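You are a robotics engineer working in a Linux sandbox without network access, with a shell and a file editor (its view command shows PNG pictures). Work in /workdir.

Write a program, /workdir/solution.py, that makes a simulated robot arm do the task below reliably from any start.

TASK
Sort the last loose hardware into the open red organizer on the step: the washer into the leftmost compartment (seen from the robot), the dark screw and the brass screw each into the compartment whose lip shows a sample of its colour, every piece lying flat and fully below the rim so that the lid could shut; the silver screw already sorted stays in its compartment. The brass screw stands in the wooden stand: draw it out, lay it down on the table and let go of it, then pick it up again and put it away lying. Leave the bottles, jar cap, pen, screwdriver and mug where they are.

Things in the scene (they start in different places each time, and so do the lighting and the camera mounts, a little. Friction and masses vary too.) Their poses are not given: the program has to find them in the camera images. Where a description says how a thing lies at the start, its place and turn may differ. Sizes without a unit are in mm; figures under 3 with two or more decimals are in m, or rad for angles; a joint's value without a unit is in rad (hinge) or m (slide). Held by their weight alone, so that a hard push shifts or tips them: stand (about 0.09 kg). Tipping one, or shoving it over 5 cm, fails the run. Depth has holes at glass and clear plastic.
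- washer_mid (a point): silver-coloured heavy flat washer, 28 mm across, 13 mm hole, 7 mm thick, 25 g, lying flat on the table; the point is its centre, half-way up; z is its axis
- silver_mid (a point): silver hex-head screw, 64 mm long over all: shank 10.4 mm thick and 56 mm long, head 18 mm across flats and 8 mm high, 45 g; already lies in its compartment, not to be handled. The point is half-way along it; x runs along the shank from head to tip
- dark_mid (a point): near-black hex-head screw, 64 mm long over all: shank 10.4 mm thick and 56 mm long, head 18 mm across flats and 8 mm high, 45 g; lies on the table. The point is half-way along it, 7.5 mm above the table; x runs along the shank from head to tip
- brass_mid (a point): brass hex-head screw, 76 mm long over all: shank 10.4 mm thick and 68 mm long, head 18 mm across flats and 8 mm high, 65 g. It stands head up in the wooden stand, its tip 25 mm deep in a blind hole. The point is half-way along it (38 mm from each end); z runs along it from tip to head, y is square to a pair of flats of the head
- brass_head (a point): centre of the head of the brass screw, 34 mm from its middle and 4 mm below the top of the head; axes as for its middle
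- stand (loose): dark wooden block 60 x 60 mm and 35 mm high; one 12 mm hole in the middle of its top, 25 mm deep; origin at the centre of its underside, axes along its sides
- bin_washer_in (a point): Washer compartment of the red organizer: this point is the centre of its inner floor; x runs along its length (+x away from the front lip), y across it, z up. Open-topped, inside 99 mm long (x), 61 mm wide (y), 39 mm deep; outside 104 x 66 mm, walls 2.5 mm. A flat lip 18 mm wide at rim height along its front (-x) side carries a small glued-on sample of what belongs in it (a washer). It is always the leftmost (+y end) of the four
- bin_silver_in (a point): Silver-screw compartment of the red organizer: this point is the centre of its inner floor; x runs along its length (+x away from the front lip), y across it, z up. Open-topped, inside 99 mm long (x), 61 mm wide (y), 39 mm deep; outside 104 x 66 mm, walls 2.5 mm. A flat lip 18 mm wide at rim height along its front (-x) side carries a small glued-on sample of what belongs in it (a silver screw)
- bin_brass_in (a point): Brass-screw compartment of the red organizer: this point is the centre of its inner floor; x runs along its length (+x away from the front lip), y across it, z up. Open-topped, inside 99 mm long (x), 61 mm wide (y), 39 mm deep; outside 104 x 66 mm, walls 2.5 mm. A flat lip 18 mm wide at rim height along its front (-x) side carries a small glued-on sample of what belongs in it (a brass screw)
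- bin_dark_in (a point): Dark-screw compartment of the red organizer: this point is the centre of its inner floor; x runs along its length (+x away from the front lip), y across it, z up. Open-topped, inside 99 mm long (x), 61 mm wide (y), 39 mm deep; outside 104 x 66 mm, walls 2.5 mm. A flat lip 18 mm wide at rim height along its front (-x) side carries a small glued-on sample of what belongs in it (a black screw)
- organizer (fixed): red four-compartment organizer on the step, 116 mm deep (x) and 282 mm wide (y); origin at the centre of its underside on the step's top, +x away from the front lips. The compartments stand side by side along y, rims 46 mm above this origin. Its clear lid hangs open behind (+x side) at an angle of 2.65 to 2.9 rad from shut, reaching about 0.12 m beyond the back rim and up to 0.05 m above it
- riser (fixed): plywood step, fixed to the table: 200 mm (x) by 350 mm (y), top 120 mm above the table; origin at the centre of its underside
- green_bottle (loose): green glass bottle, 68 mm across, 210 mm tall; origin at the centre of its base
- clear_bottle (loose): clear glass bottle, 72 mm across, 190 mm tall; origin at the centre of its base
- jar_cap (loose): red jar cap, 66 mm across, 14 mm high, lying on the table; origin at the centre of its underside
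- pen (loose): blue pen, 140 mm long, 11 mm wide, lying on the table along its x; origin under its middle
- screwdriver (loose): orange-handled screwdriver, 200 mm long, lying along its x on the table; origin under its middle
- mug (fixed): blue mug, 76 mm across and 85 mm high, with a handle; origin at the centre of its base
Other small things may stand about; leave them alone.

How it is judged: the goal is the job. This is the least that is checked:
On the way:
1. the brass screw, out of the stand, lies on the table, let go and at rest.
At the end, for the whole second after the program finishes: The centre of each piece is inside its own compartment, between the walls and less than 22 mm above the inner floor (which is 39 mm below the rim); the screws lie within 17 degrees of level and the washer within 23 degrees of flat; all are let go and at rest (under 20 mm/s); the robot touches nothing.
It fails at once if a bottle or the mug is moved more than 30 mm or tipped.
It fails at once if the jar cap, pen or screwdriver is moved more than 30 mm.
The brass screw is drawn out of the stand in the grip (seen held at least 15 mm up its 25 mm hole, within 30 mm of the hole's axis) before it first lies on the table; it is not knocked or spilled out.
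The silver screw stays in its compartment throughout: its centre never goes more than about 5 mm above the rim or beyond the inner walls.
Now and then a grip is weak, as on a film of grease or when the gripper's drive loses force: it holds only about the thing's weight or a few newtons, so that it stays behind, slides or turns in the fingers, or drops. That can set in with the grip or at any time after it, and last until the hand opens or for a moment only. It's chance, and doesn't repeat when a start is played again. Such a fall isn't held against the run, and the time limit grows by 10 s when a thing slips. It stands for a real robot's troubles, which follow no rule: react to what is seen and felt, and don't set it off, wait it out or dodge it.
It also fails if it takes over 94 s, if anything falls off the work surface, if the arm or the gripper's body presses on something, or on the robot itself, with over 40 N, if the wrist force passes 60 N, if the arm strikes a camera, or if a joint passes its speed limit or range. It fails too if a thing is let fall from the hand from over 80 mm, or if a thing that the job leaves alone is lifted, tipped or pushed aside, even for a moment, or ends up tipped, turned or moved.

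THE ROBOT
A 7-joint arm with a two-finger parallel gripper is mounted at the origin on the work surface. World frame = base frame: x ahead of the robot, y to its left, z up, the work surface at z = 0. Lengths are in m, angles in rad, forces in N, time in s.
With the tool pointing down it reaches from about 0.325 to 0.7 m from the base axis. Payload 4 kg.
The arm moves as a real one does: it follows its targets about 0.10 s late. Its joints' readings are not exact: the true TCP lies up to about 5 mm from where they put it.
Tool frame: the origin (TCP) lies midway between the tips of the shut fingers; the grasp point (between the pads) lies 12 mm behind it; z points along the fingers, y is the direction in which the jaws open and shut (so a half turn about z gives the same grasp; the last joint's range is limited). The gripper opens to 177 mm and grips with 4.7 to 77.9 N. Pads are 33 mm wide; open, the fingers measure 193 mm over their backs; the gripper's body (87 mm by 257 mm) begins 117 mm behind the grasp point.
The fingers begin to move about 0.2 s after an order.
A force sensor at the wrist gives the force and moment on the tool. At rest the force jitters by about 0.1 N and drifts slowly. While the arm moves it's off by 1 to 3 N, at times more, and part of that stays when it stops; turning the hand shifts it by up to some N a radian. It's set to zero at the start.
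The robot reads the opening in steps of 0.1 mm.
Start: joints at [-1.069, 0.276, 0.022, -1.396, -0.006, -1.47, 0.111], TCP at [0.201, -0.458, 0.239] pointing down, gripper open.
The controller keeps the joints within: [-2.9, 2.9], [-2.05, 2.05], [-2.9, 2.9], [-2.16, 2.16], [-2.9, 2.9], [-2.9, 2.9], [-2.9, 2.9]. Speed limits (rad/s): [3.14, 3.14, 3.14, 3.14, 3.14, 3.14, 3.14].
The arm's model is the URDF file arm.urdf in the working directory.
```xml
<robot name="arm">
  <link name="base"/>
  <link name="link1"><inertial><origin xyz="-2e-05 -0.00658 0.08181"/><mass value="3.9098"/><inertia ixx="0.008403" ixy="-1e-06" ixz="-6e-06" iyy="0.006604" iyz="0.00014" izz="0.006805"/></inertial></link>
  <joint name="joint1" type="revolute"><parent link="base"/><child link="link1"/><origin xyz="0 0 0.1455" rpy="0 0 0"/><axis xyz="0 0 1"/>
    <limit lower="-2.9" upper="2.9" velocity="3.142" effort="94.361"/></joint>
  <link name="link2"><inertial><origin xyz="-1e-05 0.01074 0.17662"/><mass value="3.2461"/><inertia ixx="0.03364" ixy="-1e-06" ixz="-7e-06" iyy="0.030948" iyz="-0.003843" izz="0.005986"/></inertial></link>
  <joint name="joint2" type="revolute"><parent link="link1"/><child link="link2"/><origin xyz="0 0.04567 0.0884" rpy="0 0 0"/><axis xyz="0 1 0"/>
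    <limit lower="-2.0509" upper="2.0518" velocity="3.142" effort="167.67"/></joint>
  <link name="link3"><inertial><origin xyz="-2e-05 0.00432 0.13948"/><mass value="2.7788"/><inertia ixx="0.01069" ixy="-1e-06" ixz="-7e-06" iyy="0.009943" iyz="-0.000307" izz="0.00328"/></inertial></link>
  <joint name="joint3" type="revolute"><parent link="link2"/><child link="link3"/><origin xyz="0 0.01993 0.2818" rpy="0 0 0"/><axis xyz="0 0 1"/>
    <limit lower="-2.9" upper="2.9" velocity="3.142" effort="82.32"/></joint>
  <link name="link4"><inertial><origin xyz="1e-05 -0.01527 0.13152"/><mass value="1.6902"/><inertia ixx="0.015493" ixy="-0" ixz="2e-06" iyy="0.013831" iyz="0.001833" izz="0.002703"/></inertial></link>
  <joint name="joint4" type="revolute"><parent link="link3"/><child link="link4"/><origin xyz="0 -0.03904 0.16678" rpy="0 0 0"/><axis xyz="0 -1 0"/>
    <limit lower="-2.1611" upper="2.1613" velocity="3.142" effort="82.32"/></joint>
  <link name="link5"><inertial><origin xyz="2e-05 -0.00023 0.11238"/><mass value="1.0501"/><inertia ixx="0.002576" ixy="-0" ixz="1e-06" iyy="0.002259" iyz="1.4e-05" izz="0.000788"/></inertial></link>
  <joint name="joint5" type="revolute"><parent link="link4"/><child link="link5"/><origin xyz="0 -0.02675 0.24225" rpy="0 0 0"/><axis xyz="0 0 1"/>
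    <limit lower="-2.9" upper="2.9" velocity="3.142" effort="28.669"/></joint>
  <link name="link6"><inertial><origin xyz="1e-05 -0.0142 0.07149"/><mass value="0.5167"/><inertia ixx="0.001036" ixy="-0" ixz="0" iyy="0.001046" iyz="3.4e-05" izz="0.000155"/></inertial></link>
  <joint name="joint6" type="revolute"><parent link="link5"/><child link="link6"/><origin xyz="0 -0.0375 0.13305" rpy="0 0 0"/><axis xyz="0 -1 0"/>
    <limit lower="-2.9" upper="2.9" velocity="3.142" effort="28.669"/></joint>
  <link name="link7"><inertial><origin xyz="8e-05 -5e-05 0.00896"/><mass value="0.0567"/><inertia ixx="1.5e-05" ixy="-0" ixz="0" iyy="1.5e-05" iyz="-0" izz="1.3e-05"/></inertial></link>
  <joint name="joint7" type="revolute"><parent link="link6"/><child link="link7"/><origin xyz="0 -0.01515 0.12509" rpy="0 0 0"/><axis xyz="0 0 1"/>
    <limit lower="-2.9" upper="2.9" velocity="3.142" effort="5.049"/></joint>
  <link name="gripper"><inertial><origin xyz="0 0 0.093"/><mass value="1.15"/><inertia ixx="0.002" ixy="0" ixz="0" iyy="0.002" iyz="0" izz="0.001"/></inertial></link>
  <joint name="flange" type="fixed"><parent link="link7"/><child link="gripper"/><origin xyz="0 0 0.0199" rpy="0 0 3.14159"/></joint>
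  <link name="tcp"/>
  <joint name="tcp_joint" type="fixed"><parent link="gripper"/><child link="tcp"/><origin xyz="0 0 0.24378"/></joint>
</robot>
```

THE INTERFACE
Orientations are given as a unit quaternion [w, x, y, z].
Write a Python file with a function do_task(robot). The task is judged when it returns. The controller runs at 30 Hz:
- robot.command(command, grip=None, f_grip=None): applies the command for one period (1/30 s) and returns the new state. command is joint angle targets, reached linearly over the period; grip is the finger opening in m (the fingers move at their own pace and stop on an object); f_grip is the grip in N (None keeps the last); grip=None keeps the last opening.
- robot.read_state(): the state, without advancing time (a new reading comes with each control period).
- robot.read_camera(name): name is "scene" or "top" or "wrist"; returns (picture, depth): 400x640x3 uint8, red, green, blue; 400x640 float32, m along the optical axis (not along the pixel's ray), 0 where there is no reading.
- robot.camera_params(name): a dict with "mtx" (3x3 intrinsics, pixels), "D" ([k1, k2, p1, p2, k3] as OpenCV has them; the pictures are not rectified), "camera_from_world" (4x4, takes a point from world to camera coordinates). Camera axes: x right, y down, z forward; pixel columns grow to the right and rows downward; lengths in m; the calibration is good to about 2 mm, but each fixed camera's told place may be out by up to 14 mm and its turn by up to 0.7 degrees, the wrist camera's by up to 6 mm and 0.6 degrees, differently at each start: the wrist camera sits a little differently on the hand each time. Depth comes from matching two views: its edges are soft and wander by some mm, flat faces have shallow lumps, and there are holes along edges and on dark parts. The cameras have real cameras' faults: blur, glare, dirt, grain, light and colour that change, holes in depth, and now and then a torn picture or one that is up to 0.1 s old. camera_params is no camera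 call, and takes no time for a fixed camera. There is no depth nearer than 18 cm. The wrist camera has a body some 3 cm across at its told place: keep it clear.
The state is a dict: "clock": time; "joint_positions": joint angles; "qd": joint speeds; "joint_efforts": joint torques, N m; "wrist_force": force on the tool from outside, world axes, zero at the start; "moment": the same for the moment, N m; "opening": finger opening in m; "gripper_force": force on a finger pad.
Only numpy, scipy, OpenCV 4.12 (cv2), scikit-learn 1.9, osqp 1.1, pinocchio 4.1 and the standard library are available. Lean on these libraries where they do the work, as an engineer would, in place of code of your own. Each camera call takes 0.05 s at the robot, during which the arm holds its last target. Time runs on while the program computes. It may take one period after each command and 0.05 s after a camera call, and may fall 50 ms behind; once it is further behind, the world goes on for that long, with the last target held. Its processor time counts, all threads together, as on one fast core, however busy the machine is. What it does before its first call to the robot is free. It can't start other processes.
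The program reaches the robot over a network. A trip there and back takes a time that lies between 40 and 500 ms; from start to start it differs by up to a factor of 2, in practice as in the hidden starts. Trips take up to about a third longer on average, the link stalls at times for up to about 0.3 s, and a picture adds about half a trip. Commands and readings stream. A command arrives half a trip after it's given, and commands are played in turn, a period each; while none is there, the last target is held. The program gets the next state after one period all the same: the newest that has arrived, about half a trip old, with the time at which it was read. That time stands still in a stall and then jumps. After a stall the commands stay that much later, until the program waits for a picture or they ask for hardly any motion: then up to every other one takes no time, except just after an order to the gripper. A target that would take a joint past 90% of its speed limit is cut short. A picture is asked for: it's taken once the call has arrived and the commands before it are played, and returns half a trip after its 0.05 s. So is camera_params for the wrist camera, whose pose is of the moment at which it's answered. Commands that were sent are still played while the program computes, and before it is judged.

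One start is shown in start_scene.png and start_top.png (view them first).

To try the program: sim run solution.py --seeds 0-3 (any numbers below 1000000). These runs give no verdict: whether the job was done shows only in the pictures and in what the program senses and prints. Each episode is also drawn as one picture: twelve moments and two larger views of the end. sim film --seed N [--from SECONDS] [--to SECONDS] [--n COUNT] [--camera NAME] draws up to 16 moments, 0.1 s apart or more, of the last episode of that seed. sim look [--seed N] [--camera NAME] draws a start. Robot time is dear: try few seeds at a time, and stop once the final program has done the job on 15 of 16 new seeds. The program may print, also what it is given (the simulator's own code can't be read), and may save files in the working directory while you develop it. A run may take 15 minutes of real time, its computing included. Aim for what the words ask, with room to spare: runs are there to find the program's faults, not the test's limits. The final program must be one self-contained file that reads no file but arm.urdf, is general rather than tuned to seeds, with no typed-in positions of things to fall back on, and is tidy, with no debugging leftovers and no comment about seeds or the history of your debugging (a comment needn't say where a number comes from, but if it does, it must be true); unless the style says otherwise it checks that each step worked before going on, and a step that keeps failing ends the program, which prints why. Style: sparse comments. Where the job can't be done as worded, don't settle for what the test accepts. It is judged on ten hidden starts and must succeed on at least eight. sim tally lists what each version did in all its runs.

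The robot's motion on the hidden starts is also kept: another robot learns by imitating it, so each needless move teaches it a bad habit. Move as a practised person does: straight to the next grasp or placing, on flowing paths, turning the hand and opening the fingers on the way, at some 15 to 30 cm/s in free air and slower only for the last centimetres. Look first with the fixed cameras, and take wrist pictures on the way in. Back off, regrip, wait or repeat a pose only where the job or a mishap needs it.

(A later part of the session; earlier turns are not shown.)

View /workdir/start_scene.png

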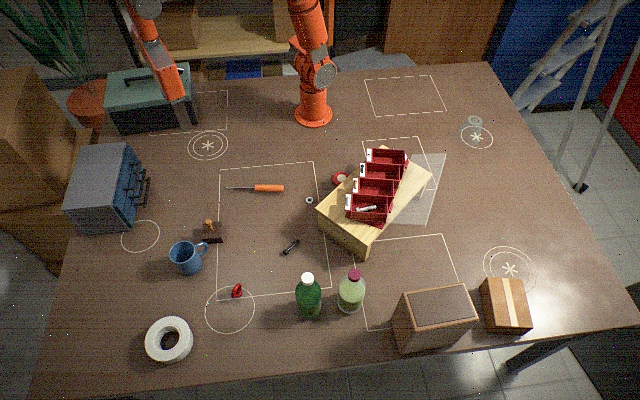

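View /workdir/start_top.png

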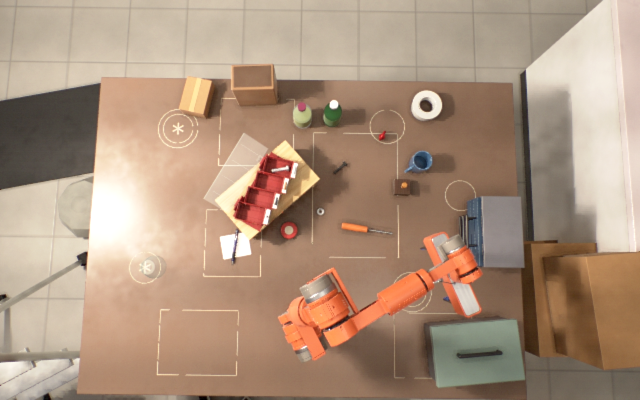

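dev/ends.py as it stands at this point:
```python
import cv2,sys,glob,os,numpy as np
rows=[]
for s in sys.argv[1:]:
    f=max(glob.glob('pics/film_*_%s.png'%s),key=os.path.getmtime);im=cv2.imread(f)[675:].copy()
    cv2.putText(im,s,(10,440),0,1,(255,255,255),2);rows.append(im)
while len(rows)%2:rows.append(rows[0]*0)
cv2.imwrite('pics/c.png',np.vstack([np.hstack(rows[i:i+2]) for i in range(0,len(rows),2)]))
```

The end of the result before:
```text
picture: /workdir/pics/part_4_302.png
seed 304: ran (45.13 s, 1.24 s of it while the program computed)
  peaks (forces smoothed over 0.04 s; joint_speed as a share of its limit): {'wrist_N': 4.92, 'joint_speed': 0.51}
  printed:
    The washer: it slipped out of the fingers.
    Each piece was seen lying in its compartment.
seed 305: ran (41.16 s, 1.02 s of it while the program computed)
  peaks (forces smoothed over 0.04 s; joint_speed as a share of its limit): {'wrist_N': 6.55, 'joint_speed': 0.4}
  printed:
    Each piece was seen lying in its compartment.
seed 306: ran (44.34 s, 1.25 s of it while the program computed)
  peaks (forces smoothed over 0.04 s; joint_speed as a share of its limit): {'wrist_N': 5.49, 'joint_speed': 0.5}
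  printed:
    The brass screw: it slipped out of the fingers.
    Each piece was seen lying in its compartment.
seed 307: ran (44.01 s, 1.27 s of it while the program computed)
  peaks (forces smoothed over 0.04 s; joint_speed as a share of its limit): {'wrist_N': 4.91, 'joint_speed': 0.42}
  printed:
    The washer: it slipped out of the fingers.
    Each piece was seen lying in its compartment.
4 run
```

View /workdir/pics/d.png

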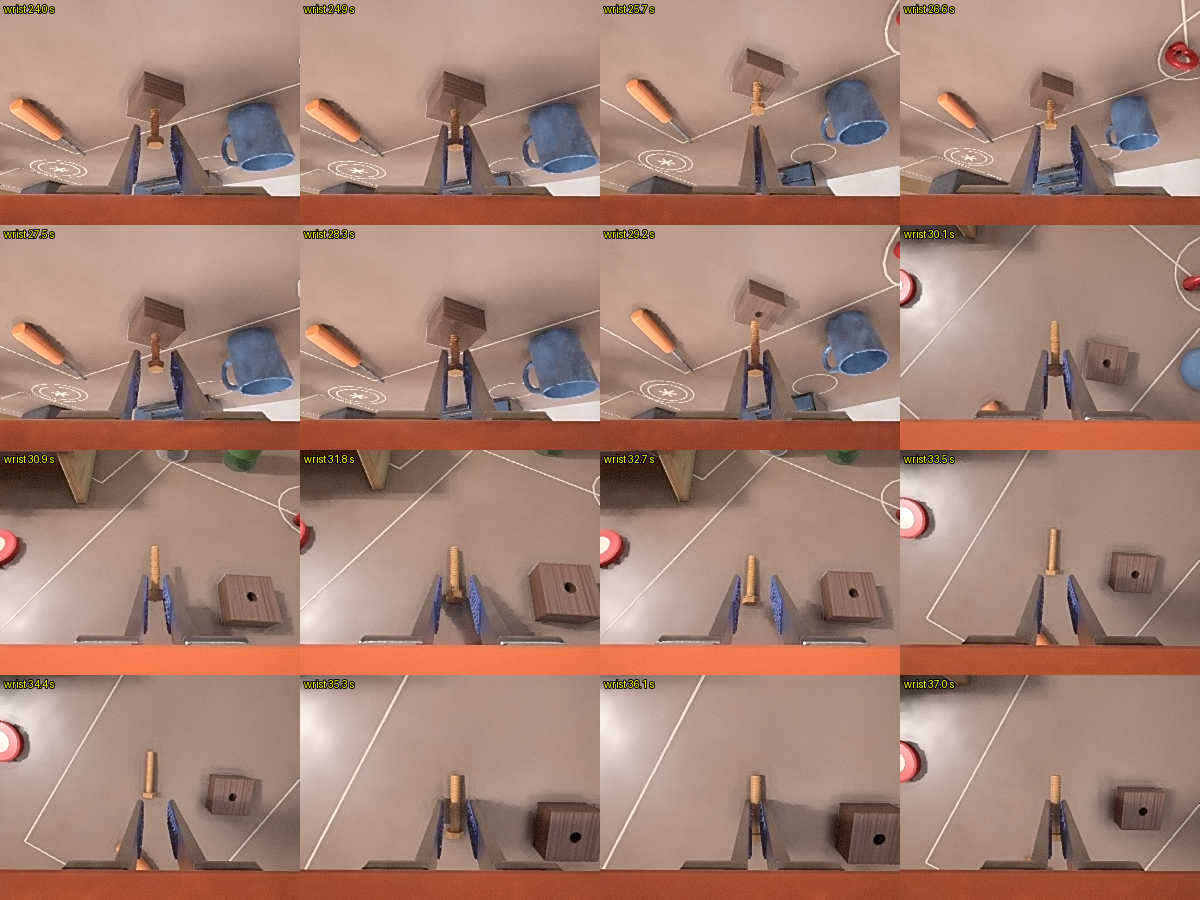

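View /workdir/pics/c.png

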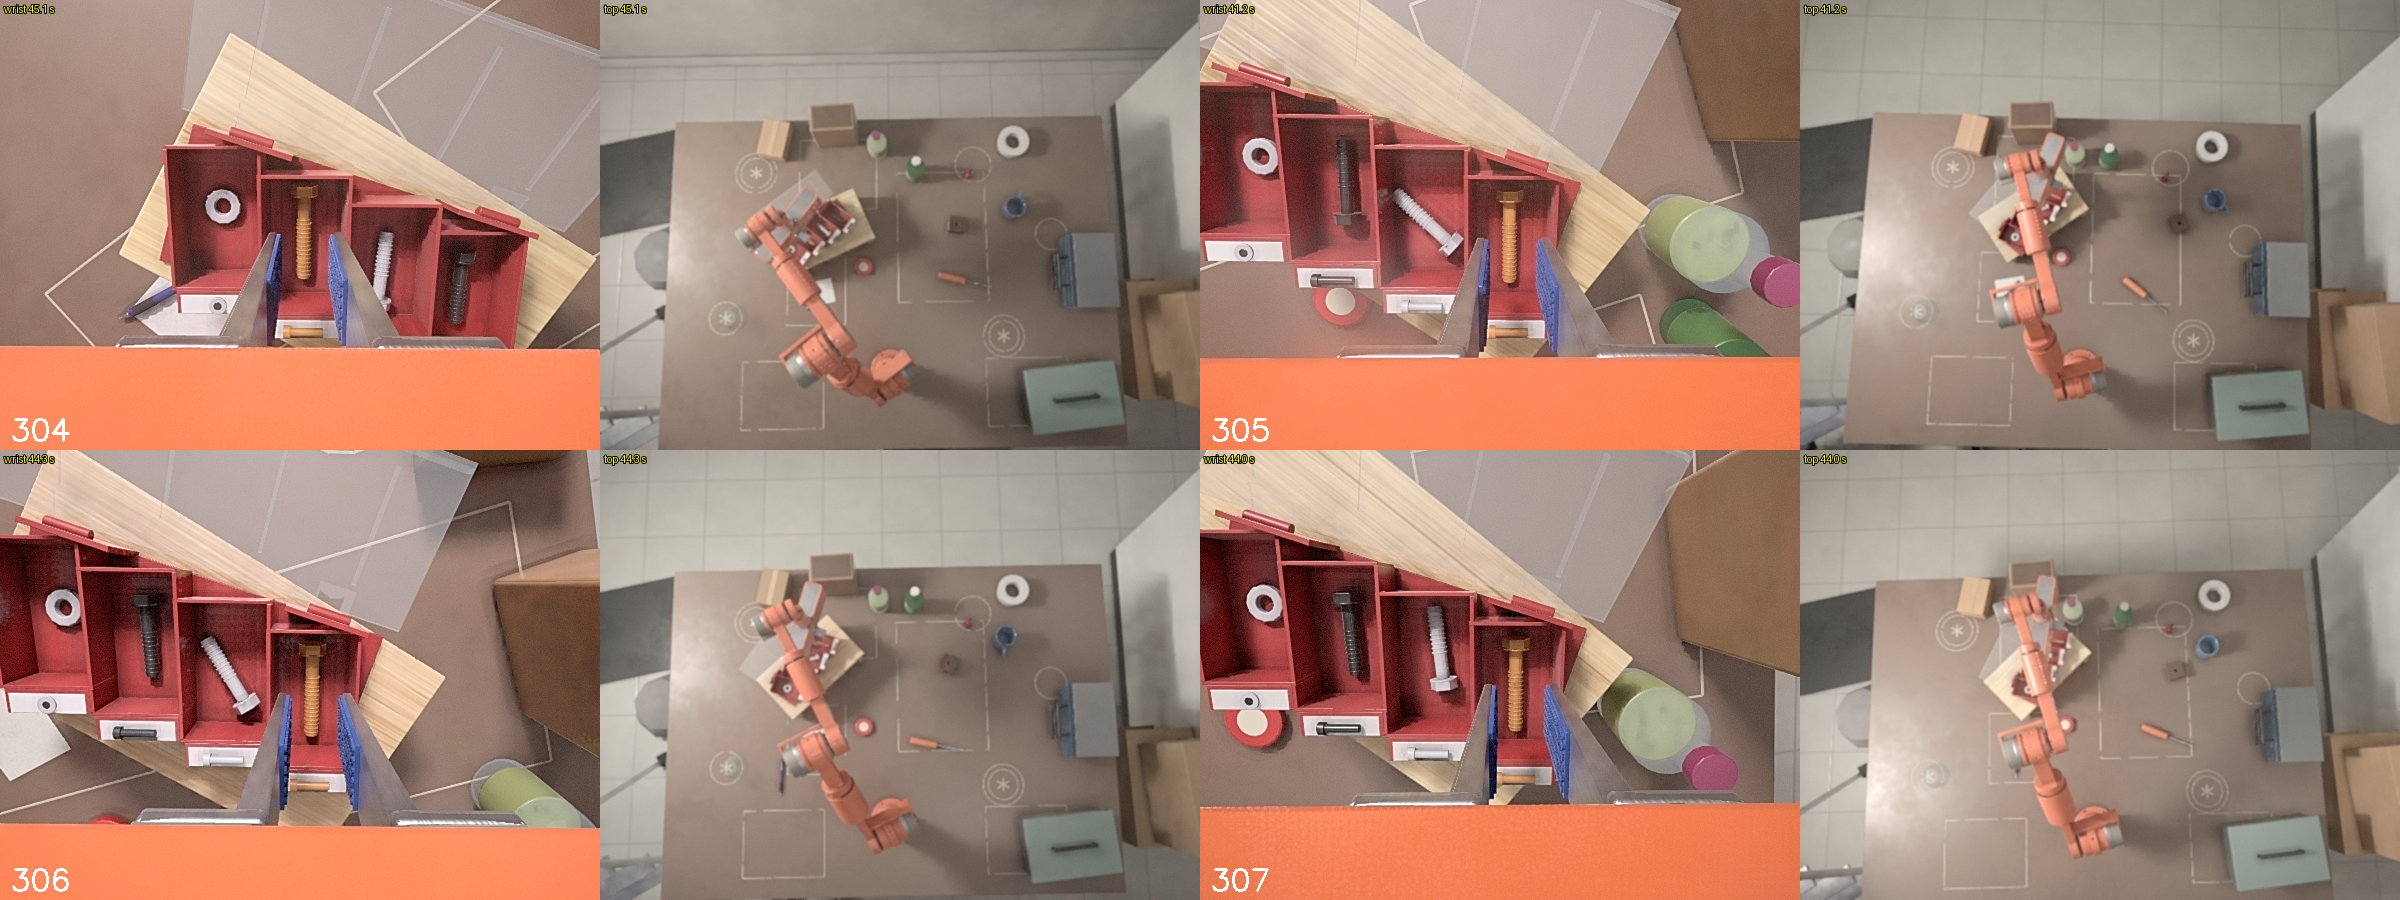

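```bash
cd /workdir && export OMP_NUM_THREADS=1 && cat > dev/probe_hook.py <<'EOF'

_tick=Arm.tick;LOG=[]
def _t(self,q=None):
    _tick(self,q)
    if self.opening==0:LOG.append((self.state['opening']*1e3,self.state['gripper_force'],self.measured()[2,3]*1e3))
    if LOG and (LOG[-1][2]>70 or LOG[-1][0]<1):
        np.set_printoptions(precision=1,suppress=True,linewidth=250);print(np.array(LOG)[10::2].T);raise Failure('probe')
Arm.tick=_t
EOF
cat solution.py dev/probe_hook.py > dev/run_probe.py; for s in 206 303-304 307; do sim run dev/run_probe.py --seeds $s | grep -E "^seed.*ran|\[" | grep -v peaks; done
```

```text
seed 206: ran (7.46 s, 0.62 s of it while the program computed)
    [[44.5 35.1 26.5 26.2 26.2 26.2 26.2 26.2 26.2 26.2 26.2 26.2 26.2 26.2 26.2 26.2 26.2 26.2 26.2 26.2]
     [ 0.   0.  25.1 25.  25.  25.  25.  25.  25.  25.  25.  25.  25.  25.  25.  25.  25.  25.  25.  25. ]
     [-0.6 -0.6 -0.6 -0.6 -0.6 -0.6 -0.6 -0.6 -0.6 -0.5  2.   6.8 13.8 21.1 32.6 39.6 46.  52.8 60.9 67.6]]
seed 303: ran (8.17 s, 0.68 s of it while the program computed)
    [[37.9 26.5 26.1 26.1 26.1 26.1 26.1 26.1 26.1 26.1 26.1 26.1 26.1 26.1 26.1 26.1 26.1 26.1 26.1]
     [ 0.  26.8 25.  25.  25.  25.  25.  25.  25.  25.  25.  25.  25.  25.  25.  25.  25.  25.  25. ]
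     [-0.1 -0.1 -0.1 -0.1 -0.1 -0.1 -0.1 -0.1 -0.1  1.5  6.  12.2 17.8 28.6 37.5 45.6 54.  63.4 69.8]]
seed 304: ran (8.02 s, 0.62 s of it while the program computed)
    [[46.  43.7 33.6 26.  26.  26.  26.3 26.5 26.6 26.6 26.6 26.6 26.6 26.6 26.6 26.6 26.6 26.6 26.6 26.6]
     [ 0.   0.   0.  25.  25.  25.  10.7  5.9  5.7  5.7  5.7  5.7  5.7  5.7  5.7  5.7  5.7  5.7  5.7  5.7]
     [-0.5 -0.5 -0.5 -0.5 -0.5 -0.5 -0.5 -0.5 -0.5 -0.5 -0.5  0.4  5.3 11.9 19.8 29.  39.7 49.9 62.2 71.8]]
seed 307: ran (7.72 s, 0.66 s of it while the program computed)
    [[35.1 26.  26.  26.  26.  26.  26.  26.  26.  26.  26.  26.  26.  26.  26.  26.  26.  26. ]
     [ 0.  25.1 25.  25.  25.  25.  25.  25.  25.  25.  25.  25.  25.  25.  25.  25.  25.  25. ]
     [-0.1 -0.2 -0.2 -0.2 -0.2 -0.2 -0.2  0.2  2.7  8.9 16.1 24.5 31.2 41.  47.5 53.2 61.4 69.6]]
```

```bash
cd /workdir && md5sum solution.py; sim run solution.py --seeds 308-311 | grep -v drawn; python dev/ends.py 308 309 310 311; sim film --seed 306 --from 24 --to 40 --n 16 --camera wrist; cp pics/$(ls -t pics | grep part | head -1) pics/d.png
```

View /workdir/pics/c.png

View /workdir/pics/d.png

```text
b7756e786ae007bb451731963b9e2dd2  solution.py
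seed 308: ran (46.73 s, 1.5 s of it while the program computed)
  peaks (forces smoothed over 0.04 s; joint_speed as a share of its limit): {'wrist_N': 3.67, 'joint_speed': 0.53}
  printed:
    The dark screw: it slipped out of the fingers.
    The dark screw: it slipped out of the fingers.
    Each piece was seen lying in its compartment.
seed 309: ran (45.43 s, 1.07 s of it while the program computed)
  peaks (forces smoothed over 0.04 s; joint_speed as a share of its limit): {'wrist_N': 5.58, 'joint_speed': 0.57}
  printed:
    The brass screw: it slipped out of the fingers.
    Each piece was seen lying in its compartment.
seed 310: ran (38.6 s, 0.96 s of it while the program computed)
  peaks (forces smoothed over 0.04 s; joint_speed as a share of its limit): {'wrist_N': 5.5, 'joint_speed': 0.55}
  printed:
    Each piece was seen lying in its compartment.
seed 311: ran (40.74 s, 0.95 s of it while the program computed)
  peaks (forces smoothed over 0.04 s; joint_speed as a share of its limit): {'wrist_N': 4.15, 'joint_speed': 0.36}
  printed:
    Each piece was seen lying in its compartment.
4 run
picture: /workdir/pics/part_5_306.png
```

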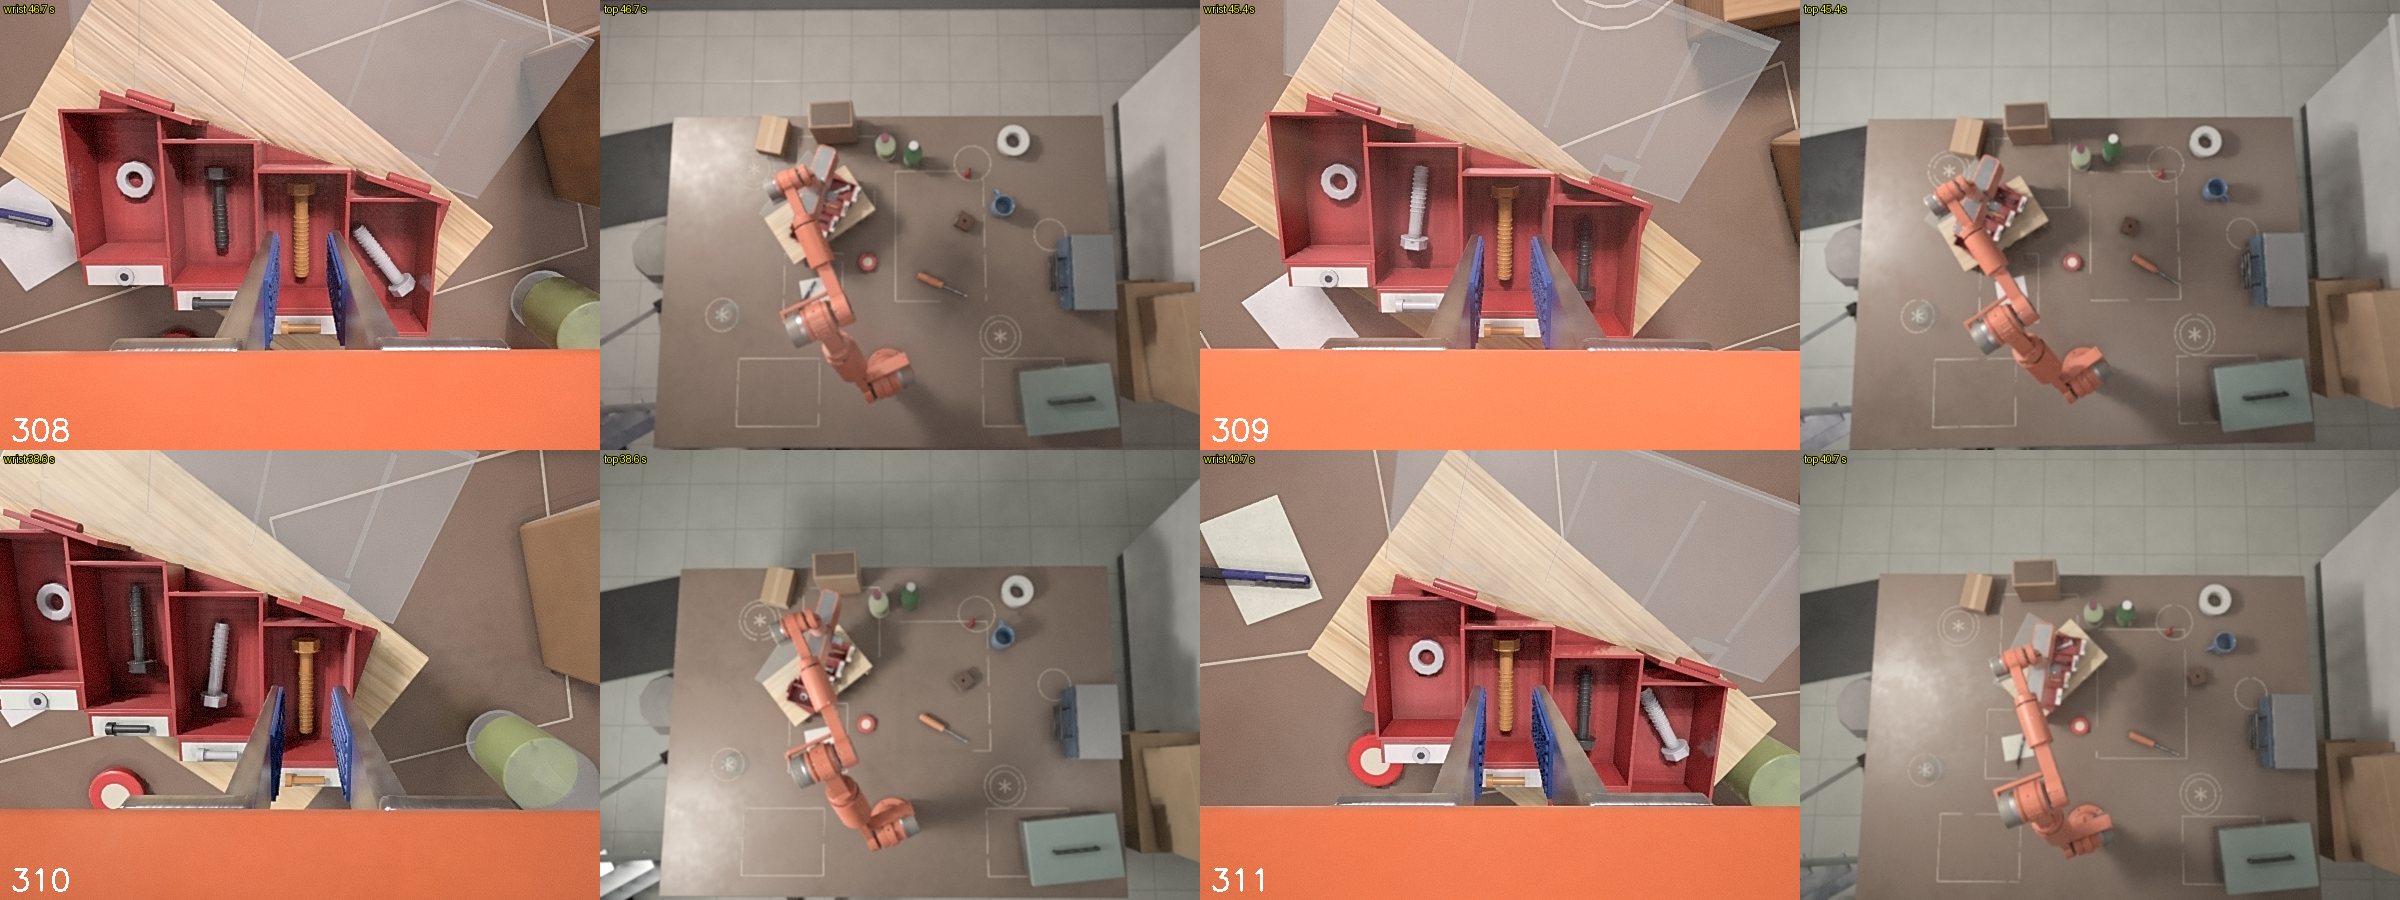

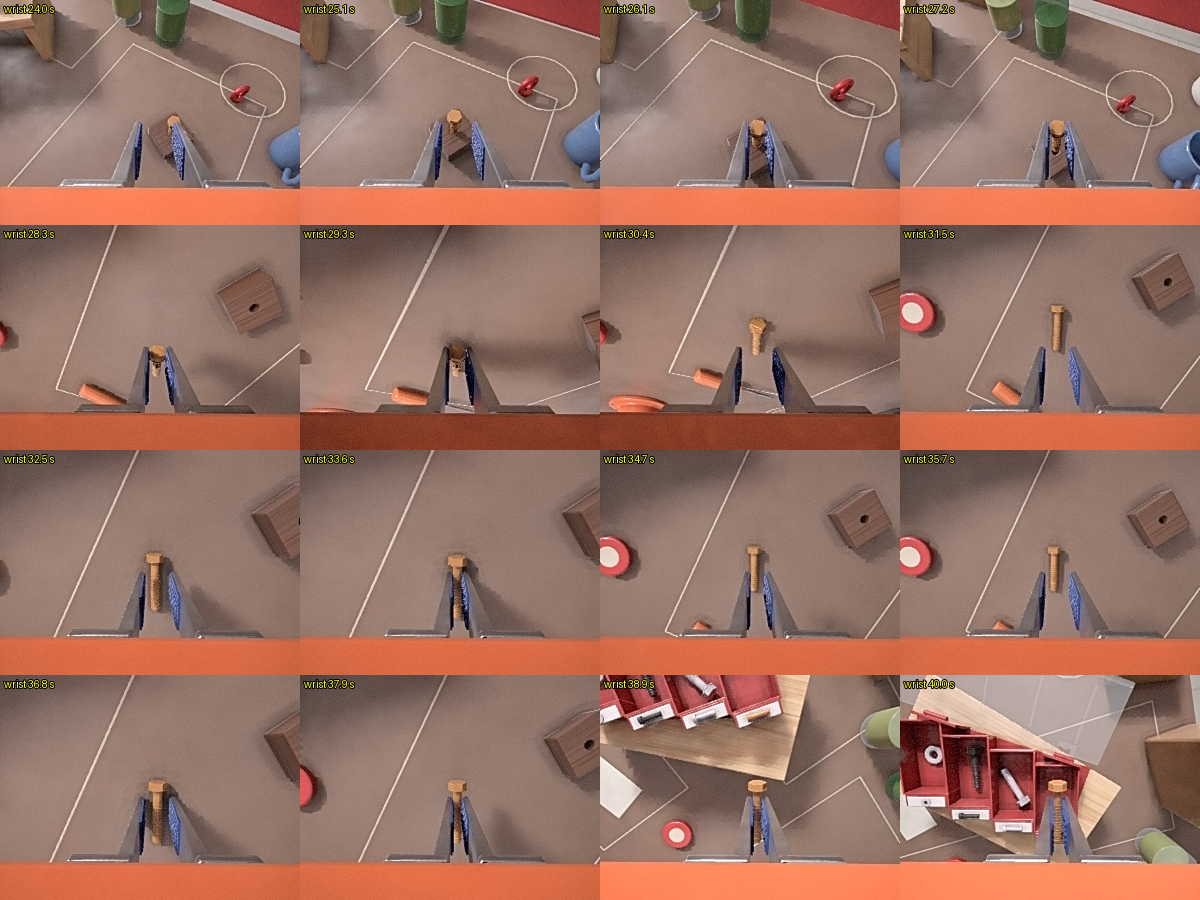

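```bash
cd /workdir && sim run solution.py --seeds 312-315 | grep -v drawn; python dev/ends.py 312 313 314 315; sim film --seed 309 --from 24 --to 41 --n 16 --camera wrist; cp pics/$(ls -t pics | grep part | head -1) pics/d.png
```

View /workdir/pics/c.png

View /workdir/pics/d.png

```text
seed 312: ran (39.93 s, 0.98 s of it while the program computed)
  peaks (forces smoothed over 0.04 s; joint_speed as a share of its limit): {'wrist_N': 6.5, 'joint_speed': 0.47}
  printed:
    Each piece was seen lying in its compartment.
seed 313: ran (40.72 s, 0.94 s of it while the program computed)
  peaks (forces smoothed over 0.04 s; joint_speed as a share of its limit): {'wrist_N': 2.74, 'joint_speed': 0.49}
  printed:
    Each piece was seen lying in its compartment.
seed 314: ran (38.48 s, 0.97 s of it while the program computed)
  peaks (forces smoothed over 0.04 s; joint_speed as a share of its limit): {'wrist_N': 6.36, 'joint_speed': 0.41}
  printed:
    Each piece was seen lying in its compartment.
seed 315: ran (40.41 s, 1.24 s of it while the program computed)
  peaks (forces smoothed over 0.04 s; joint_speed as a share of its limit): {'wrist_N': 4.77, 'joint_speed': 0.58}
  printed:
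    Each piece was seen lying in its compartment.
4 run
picture: /workdir/pics/part_6_309.png
```

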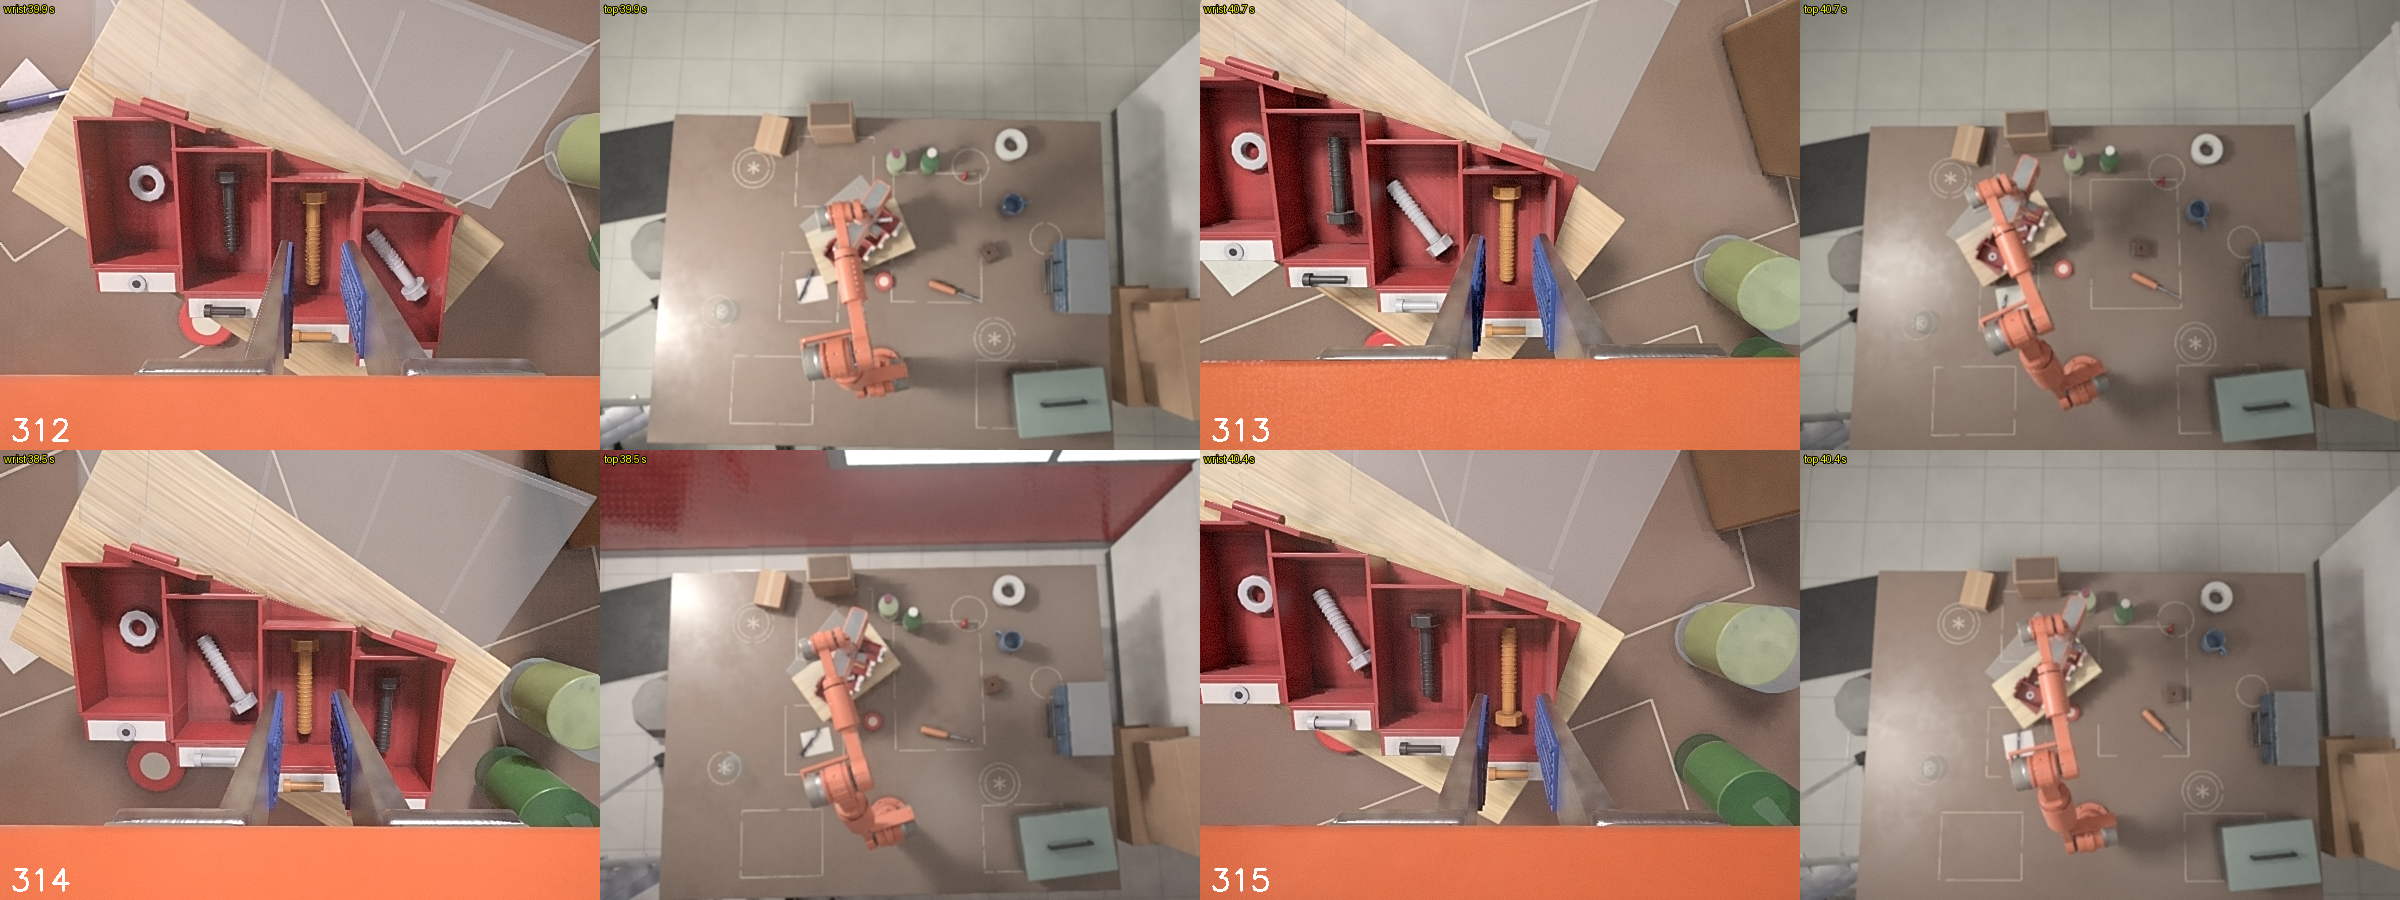

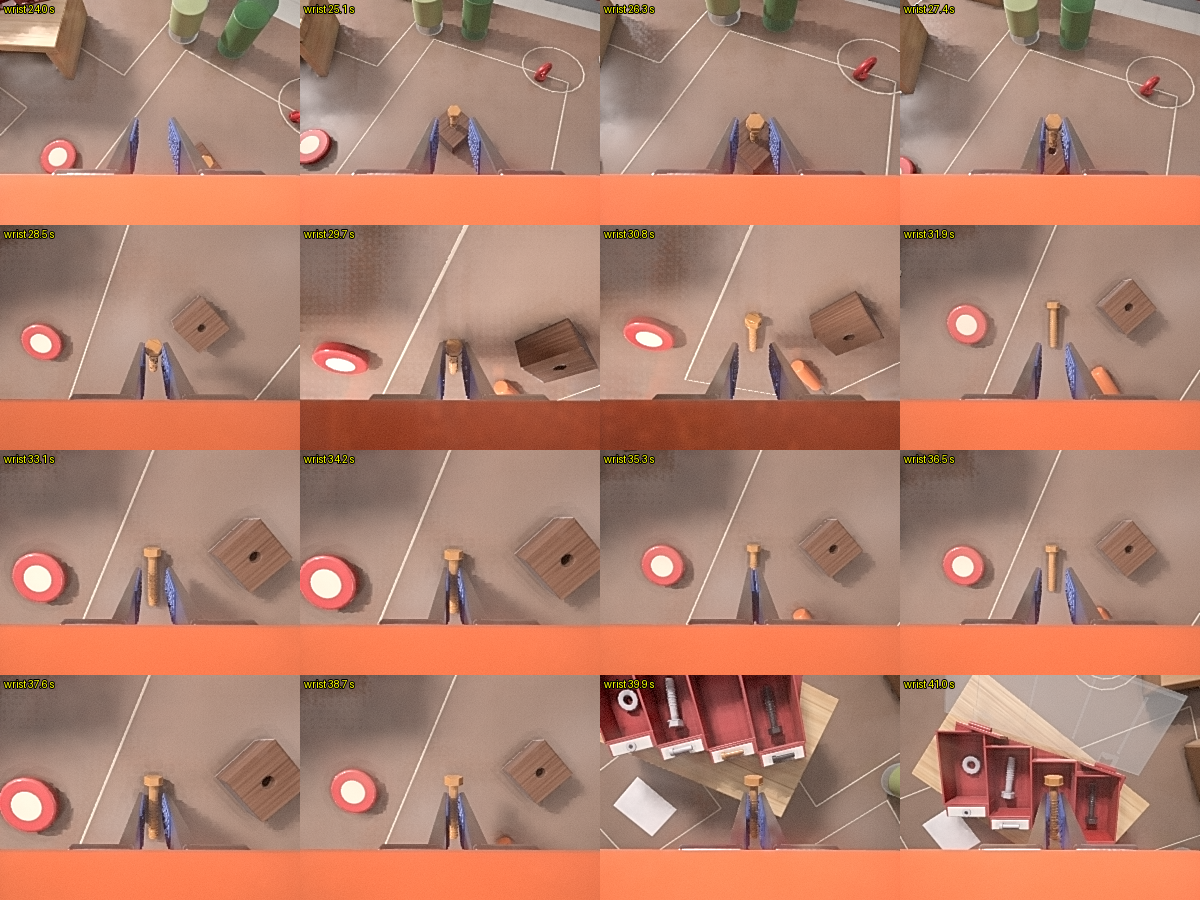

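```bash
cd /workdir && python - <<'EOF'
import cv2,glob,os,numpy as np
T=[]
for s in range(300,316):
    im=cv2.imread(max(glob.glob('pics/film_*_%d.png'%s),key=os.path.getmtime))
    a,b=(cv2.cvtColor(x,cv2.COLOR_BGR2GRAY).astype('f4') for x in (im[:225,:300],im[450:675,900:]))
    b*=np.median(a)/np.median(b)
    T.append(cv2.resize(np.dstack([a,a,b]).clip(0,255).astype('u1')[70:210,50:250],None,fx=2.4,fy=2.4,interpolation=cv2.INTER_CUBIC))
cv2.imwrite('pics/c.png',np.vstack([np.hstack(T[i:i+4]) for i in range(0,16,4)]))
EOF
md5sum solution.py; sim tally | tail -12; grep -n -i -E "seed|debug|open\(|pickle" solution.py
```

View /workdir/pics/c.png

```text
b7756e786ae007bb451731963b9e2dd2  solution.py
version 13, dev/inj34.py: 1 runs, on seeds 34; peak wrist force 7 N, highest fall 0 mm, largest shift of a thing to be left alone 2 mm
version 14, dev/inj35.py: 1 runs, on seeds 35; peak wrist force 4 N, highest fall 117 mm, largest shift of a thing to be left alone 4 mm
version 15, dev/inj31.py: 1 runs, on seeds 31; peak wrist force 2 N, highest fall 86 mm, largest shift of a thing to be left alone 0 mm
version 16, dev/inj31.py: 1 runs, on seeds 31; peak wrist force 5 N, highest fall 59 mm, largest shift of a thing to be left alone 0 mm
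version 17, dev/inj31.py: 1 runs, on seeds 31; peak wrist force 13 N, highest fall 59 mm, largest shift of a thing to be left alone 0 mm
version 18, solution.py: 8 runs, on seeds 200-207; peak wrist force 13 N, highest fall 2 mm, largest shift of a thing to be left alone 2 mm
version 19, dev/run_probe.py: 5 runs, on seeds 27,200-203; peak wrist force 11 N, highest fall 0 mm, largest shift of a thing to be left alone 0 mm
version 20, dev/run_probe.py: 1 runs, on seeds 203; peak wrist force 19 N, highest fall 0 mm, largest shift of a thing to be left alone 0 mm
version 21, dev/cap.py: 1 runs, on seeds 205; peak wrist force 1 N, highest fall 0 mm, largest shift of a thing to be left alone 0 mm
version 22, dev/dbg.py: 2 runs, on seeds 204-205; peak wrist force 6 N, highest fall 1 mm, largest shift of a thing to be left alone 2 mm
version 23, solution.py as it stands: 16 runs, on seeds 300-315; peak wrist force 6 N, highest fall 6 mm, largest shift of a thing to be left alone 2 mm
version 24, dev/run_probe.py: 4 runs, on seeds 206,303-304,307; peak wrist force 5 N, highest fall 0 mm, largest shift of a thing to be left alone 0 mm
465:        seed = self.grid.place(peak(blur(votes, 10)))
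468:        for yaw in np.arctan2(seed[1], seed[0]) + np.radians(np.arange(-90, 90, 3)):
469:            grid = Grid(seed, (0.14, 0.26), 0.005, yaw)
```

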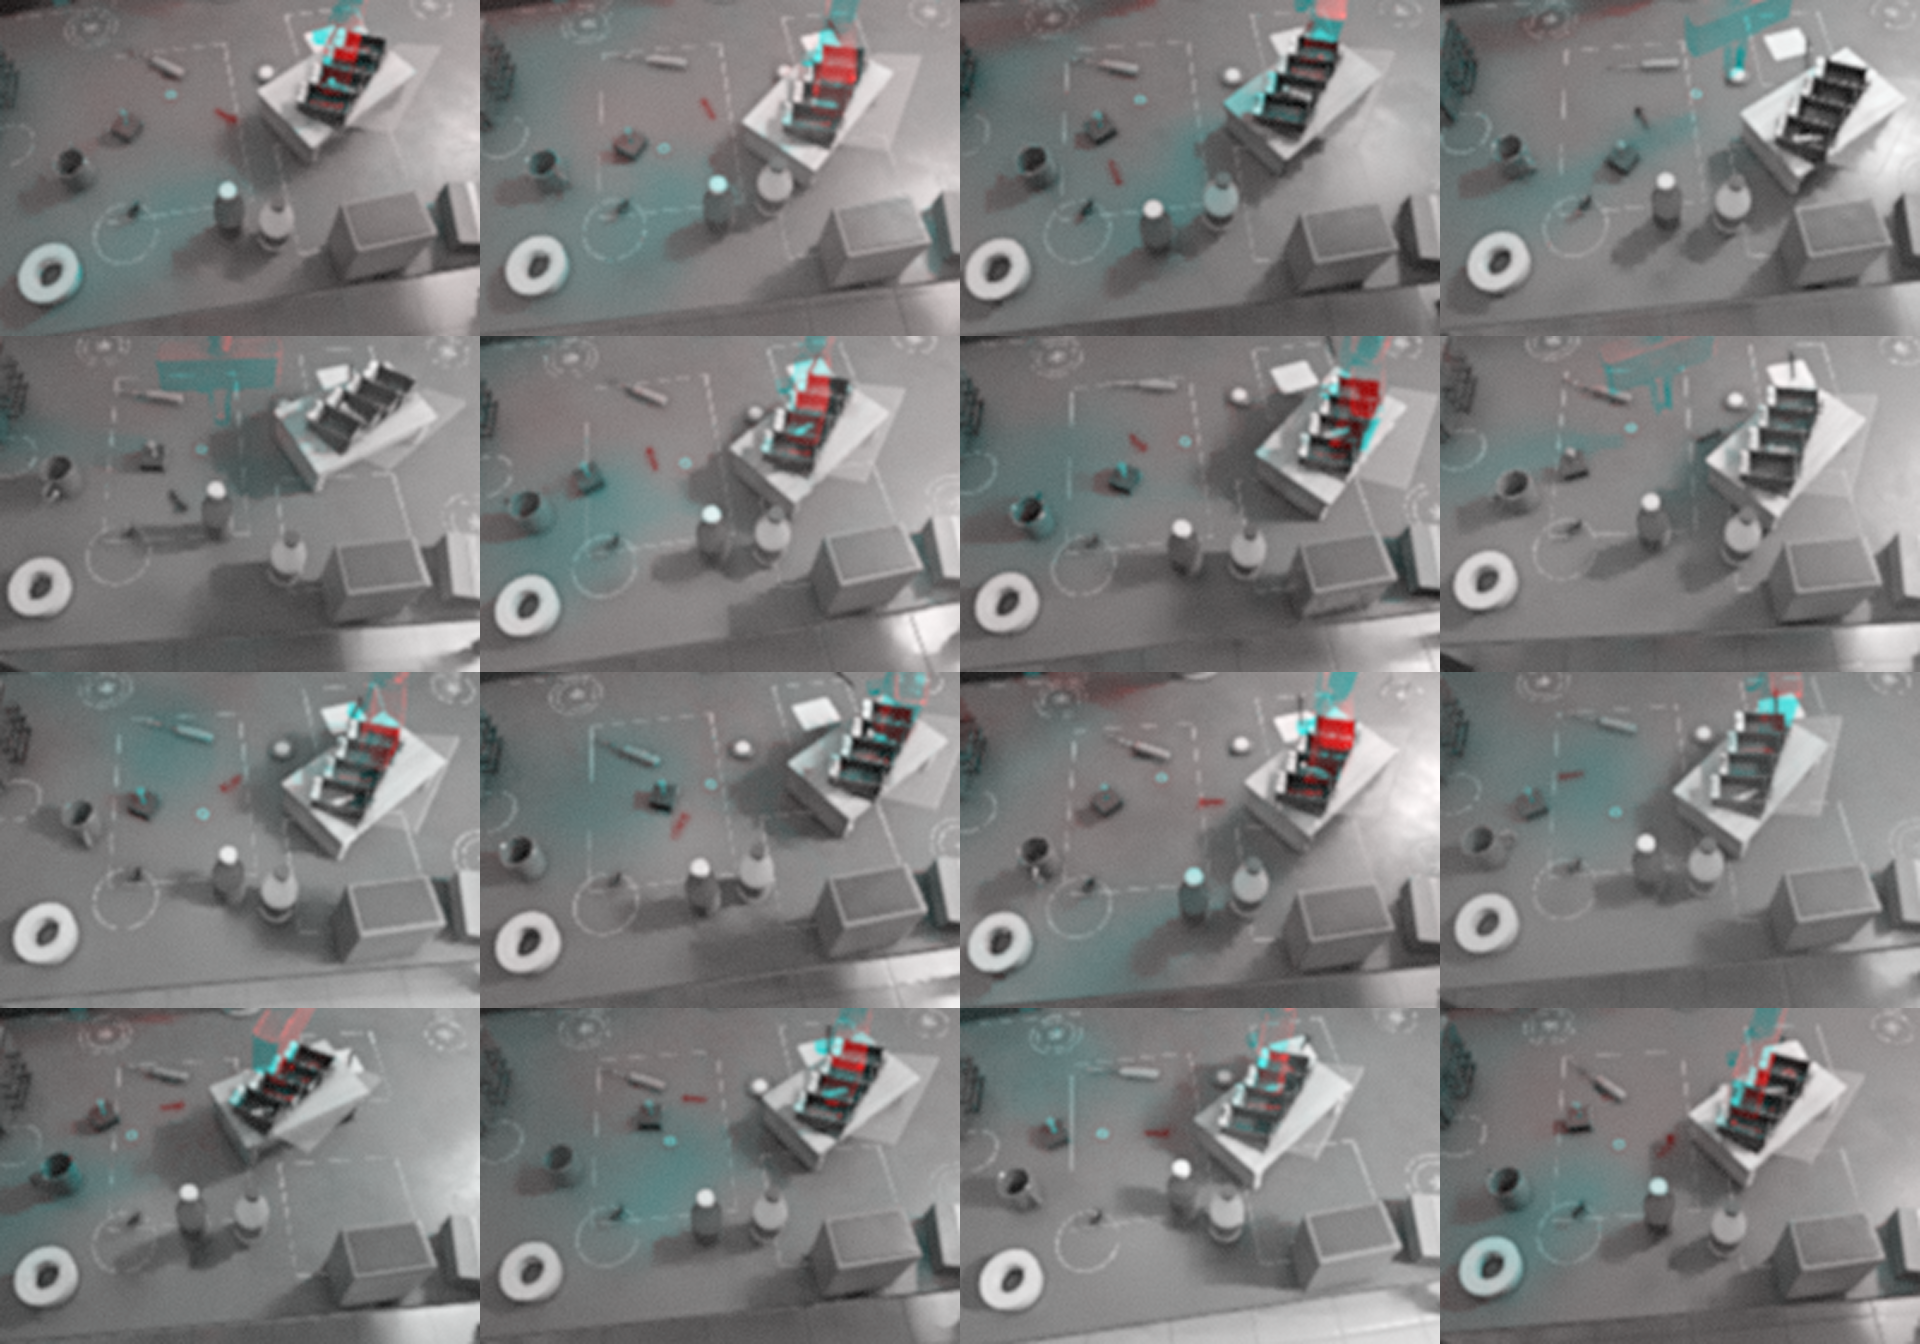

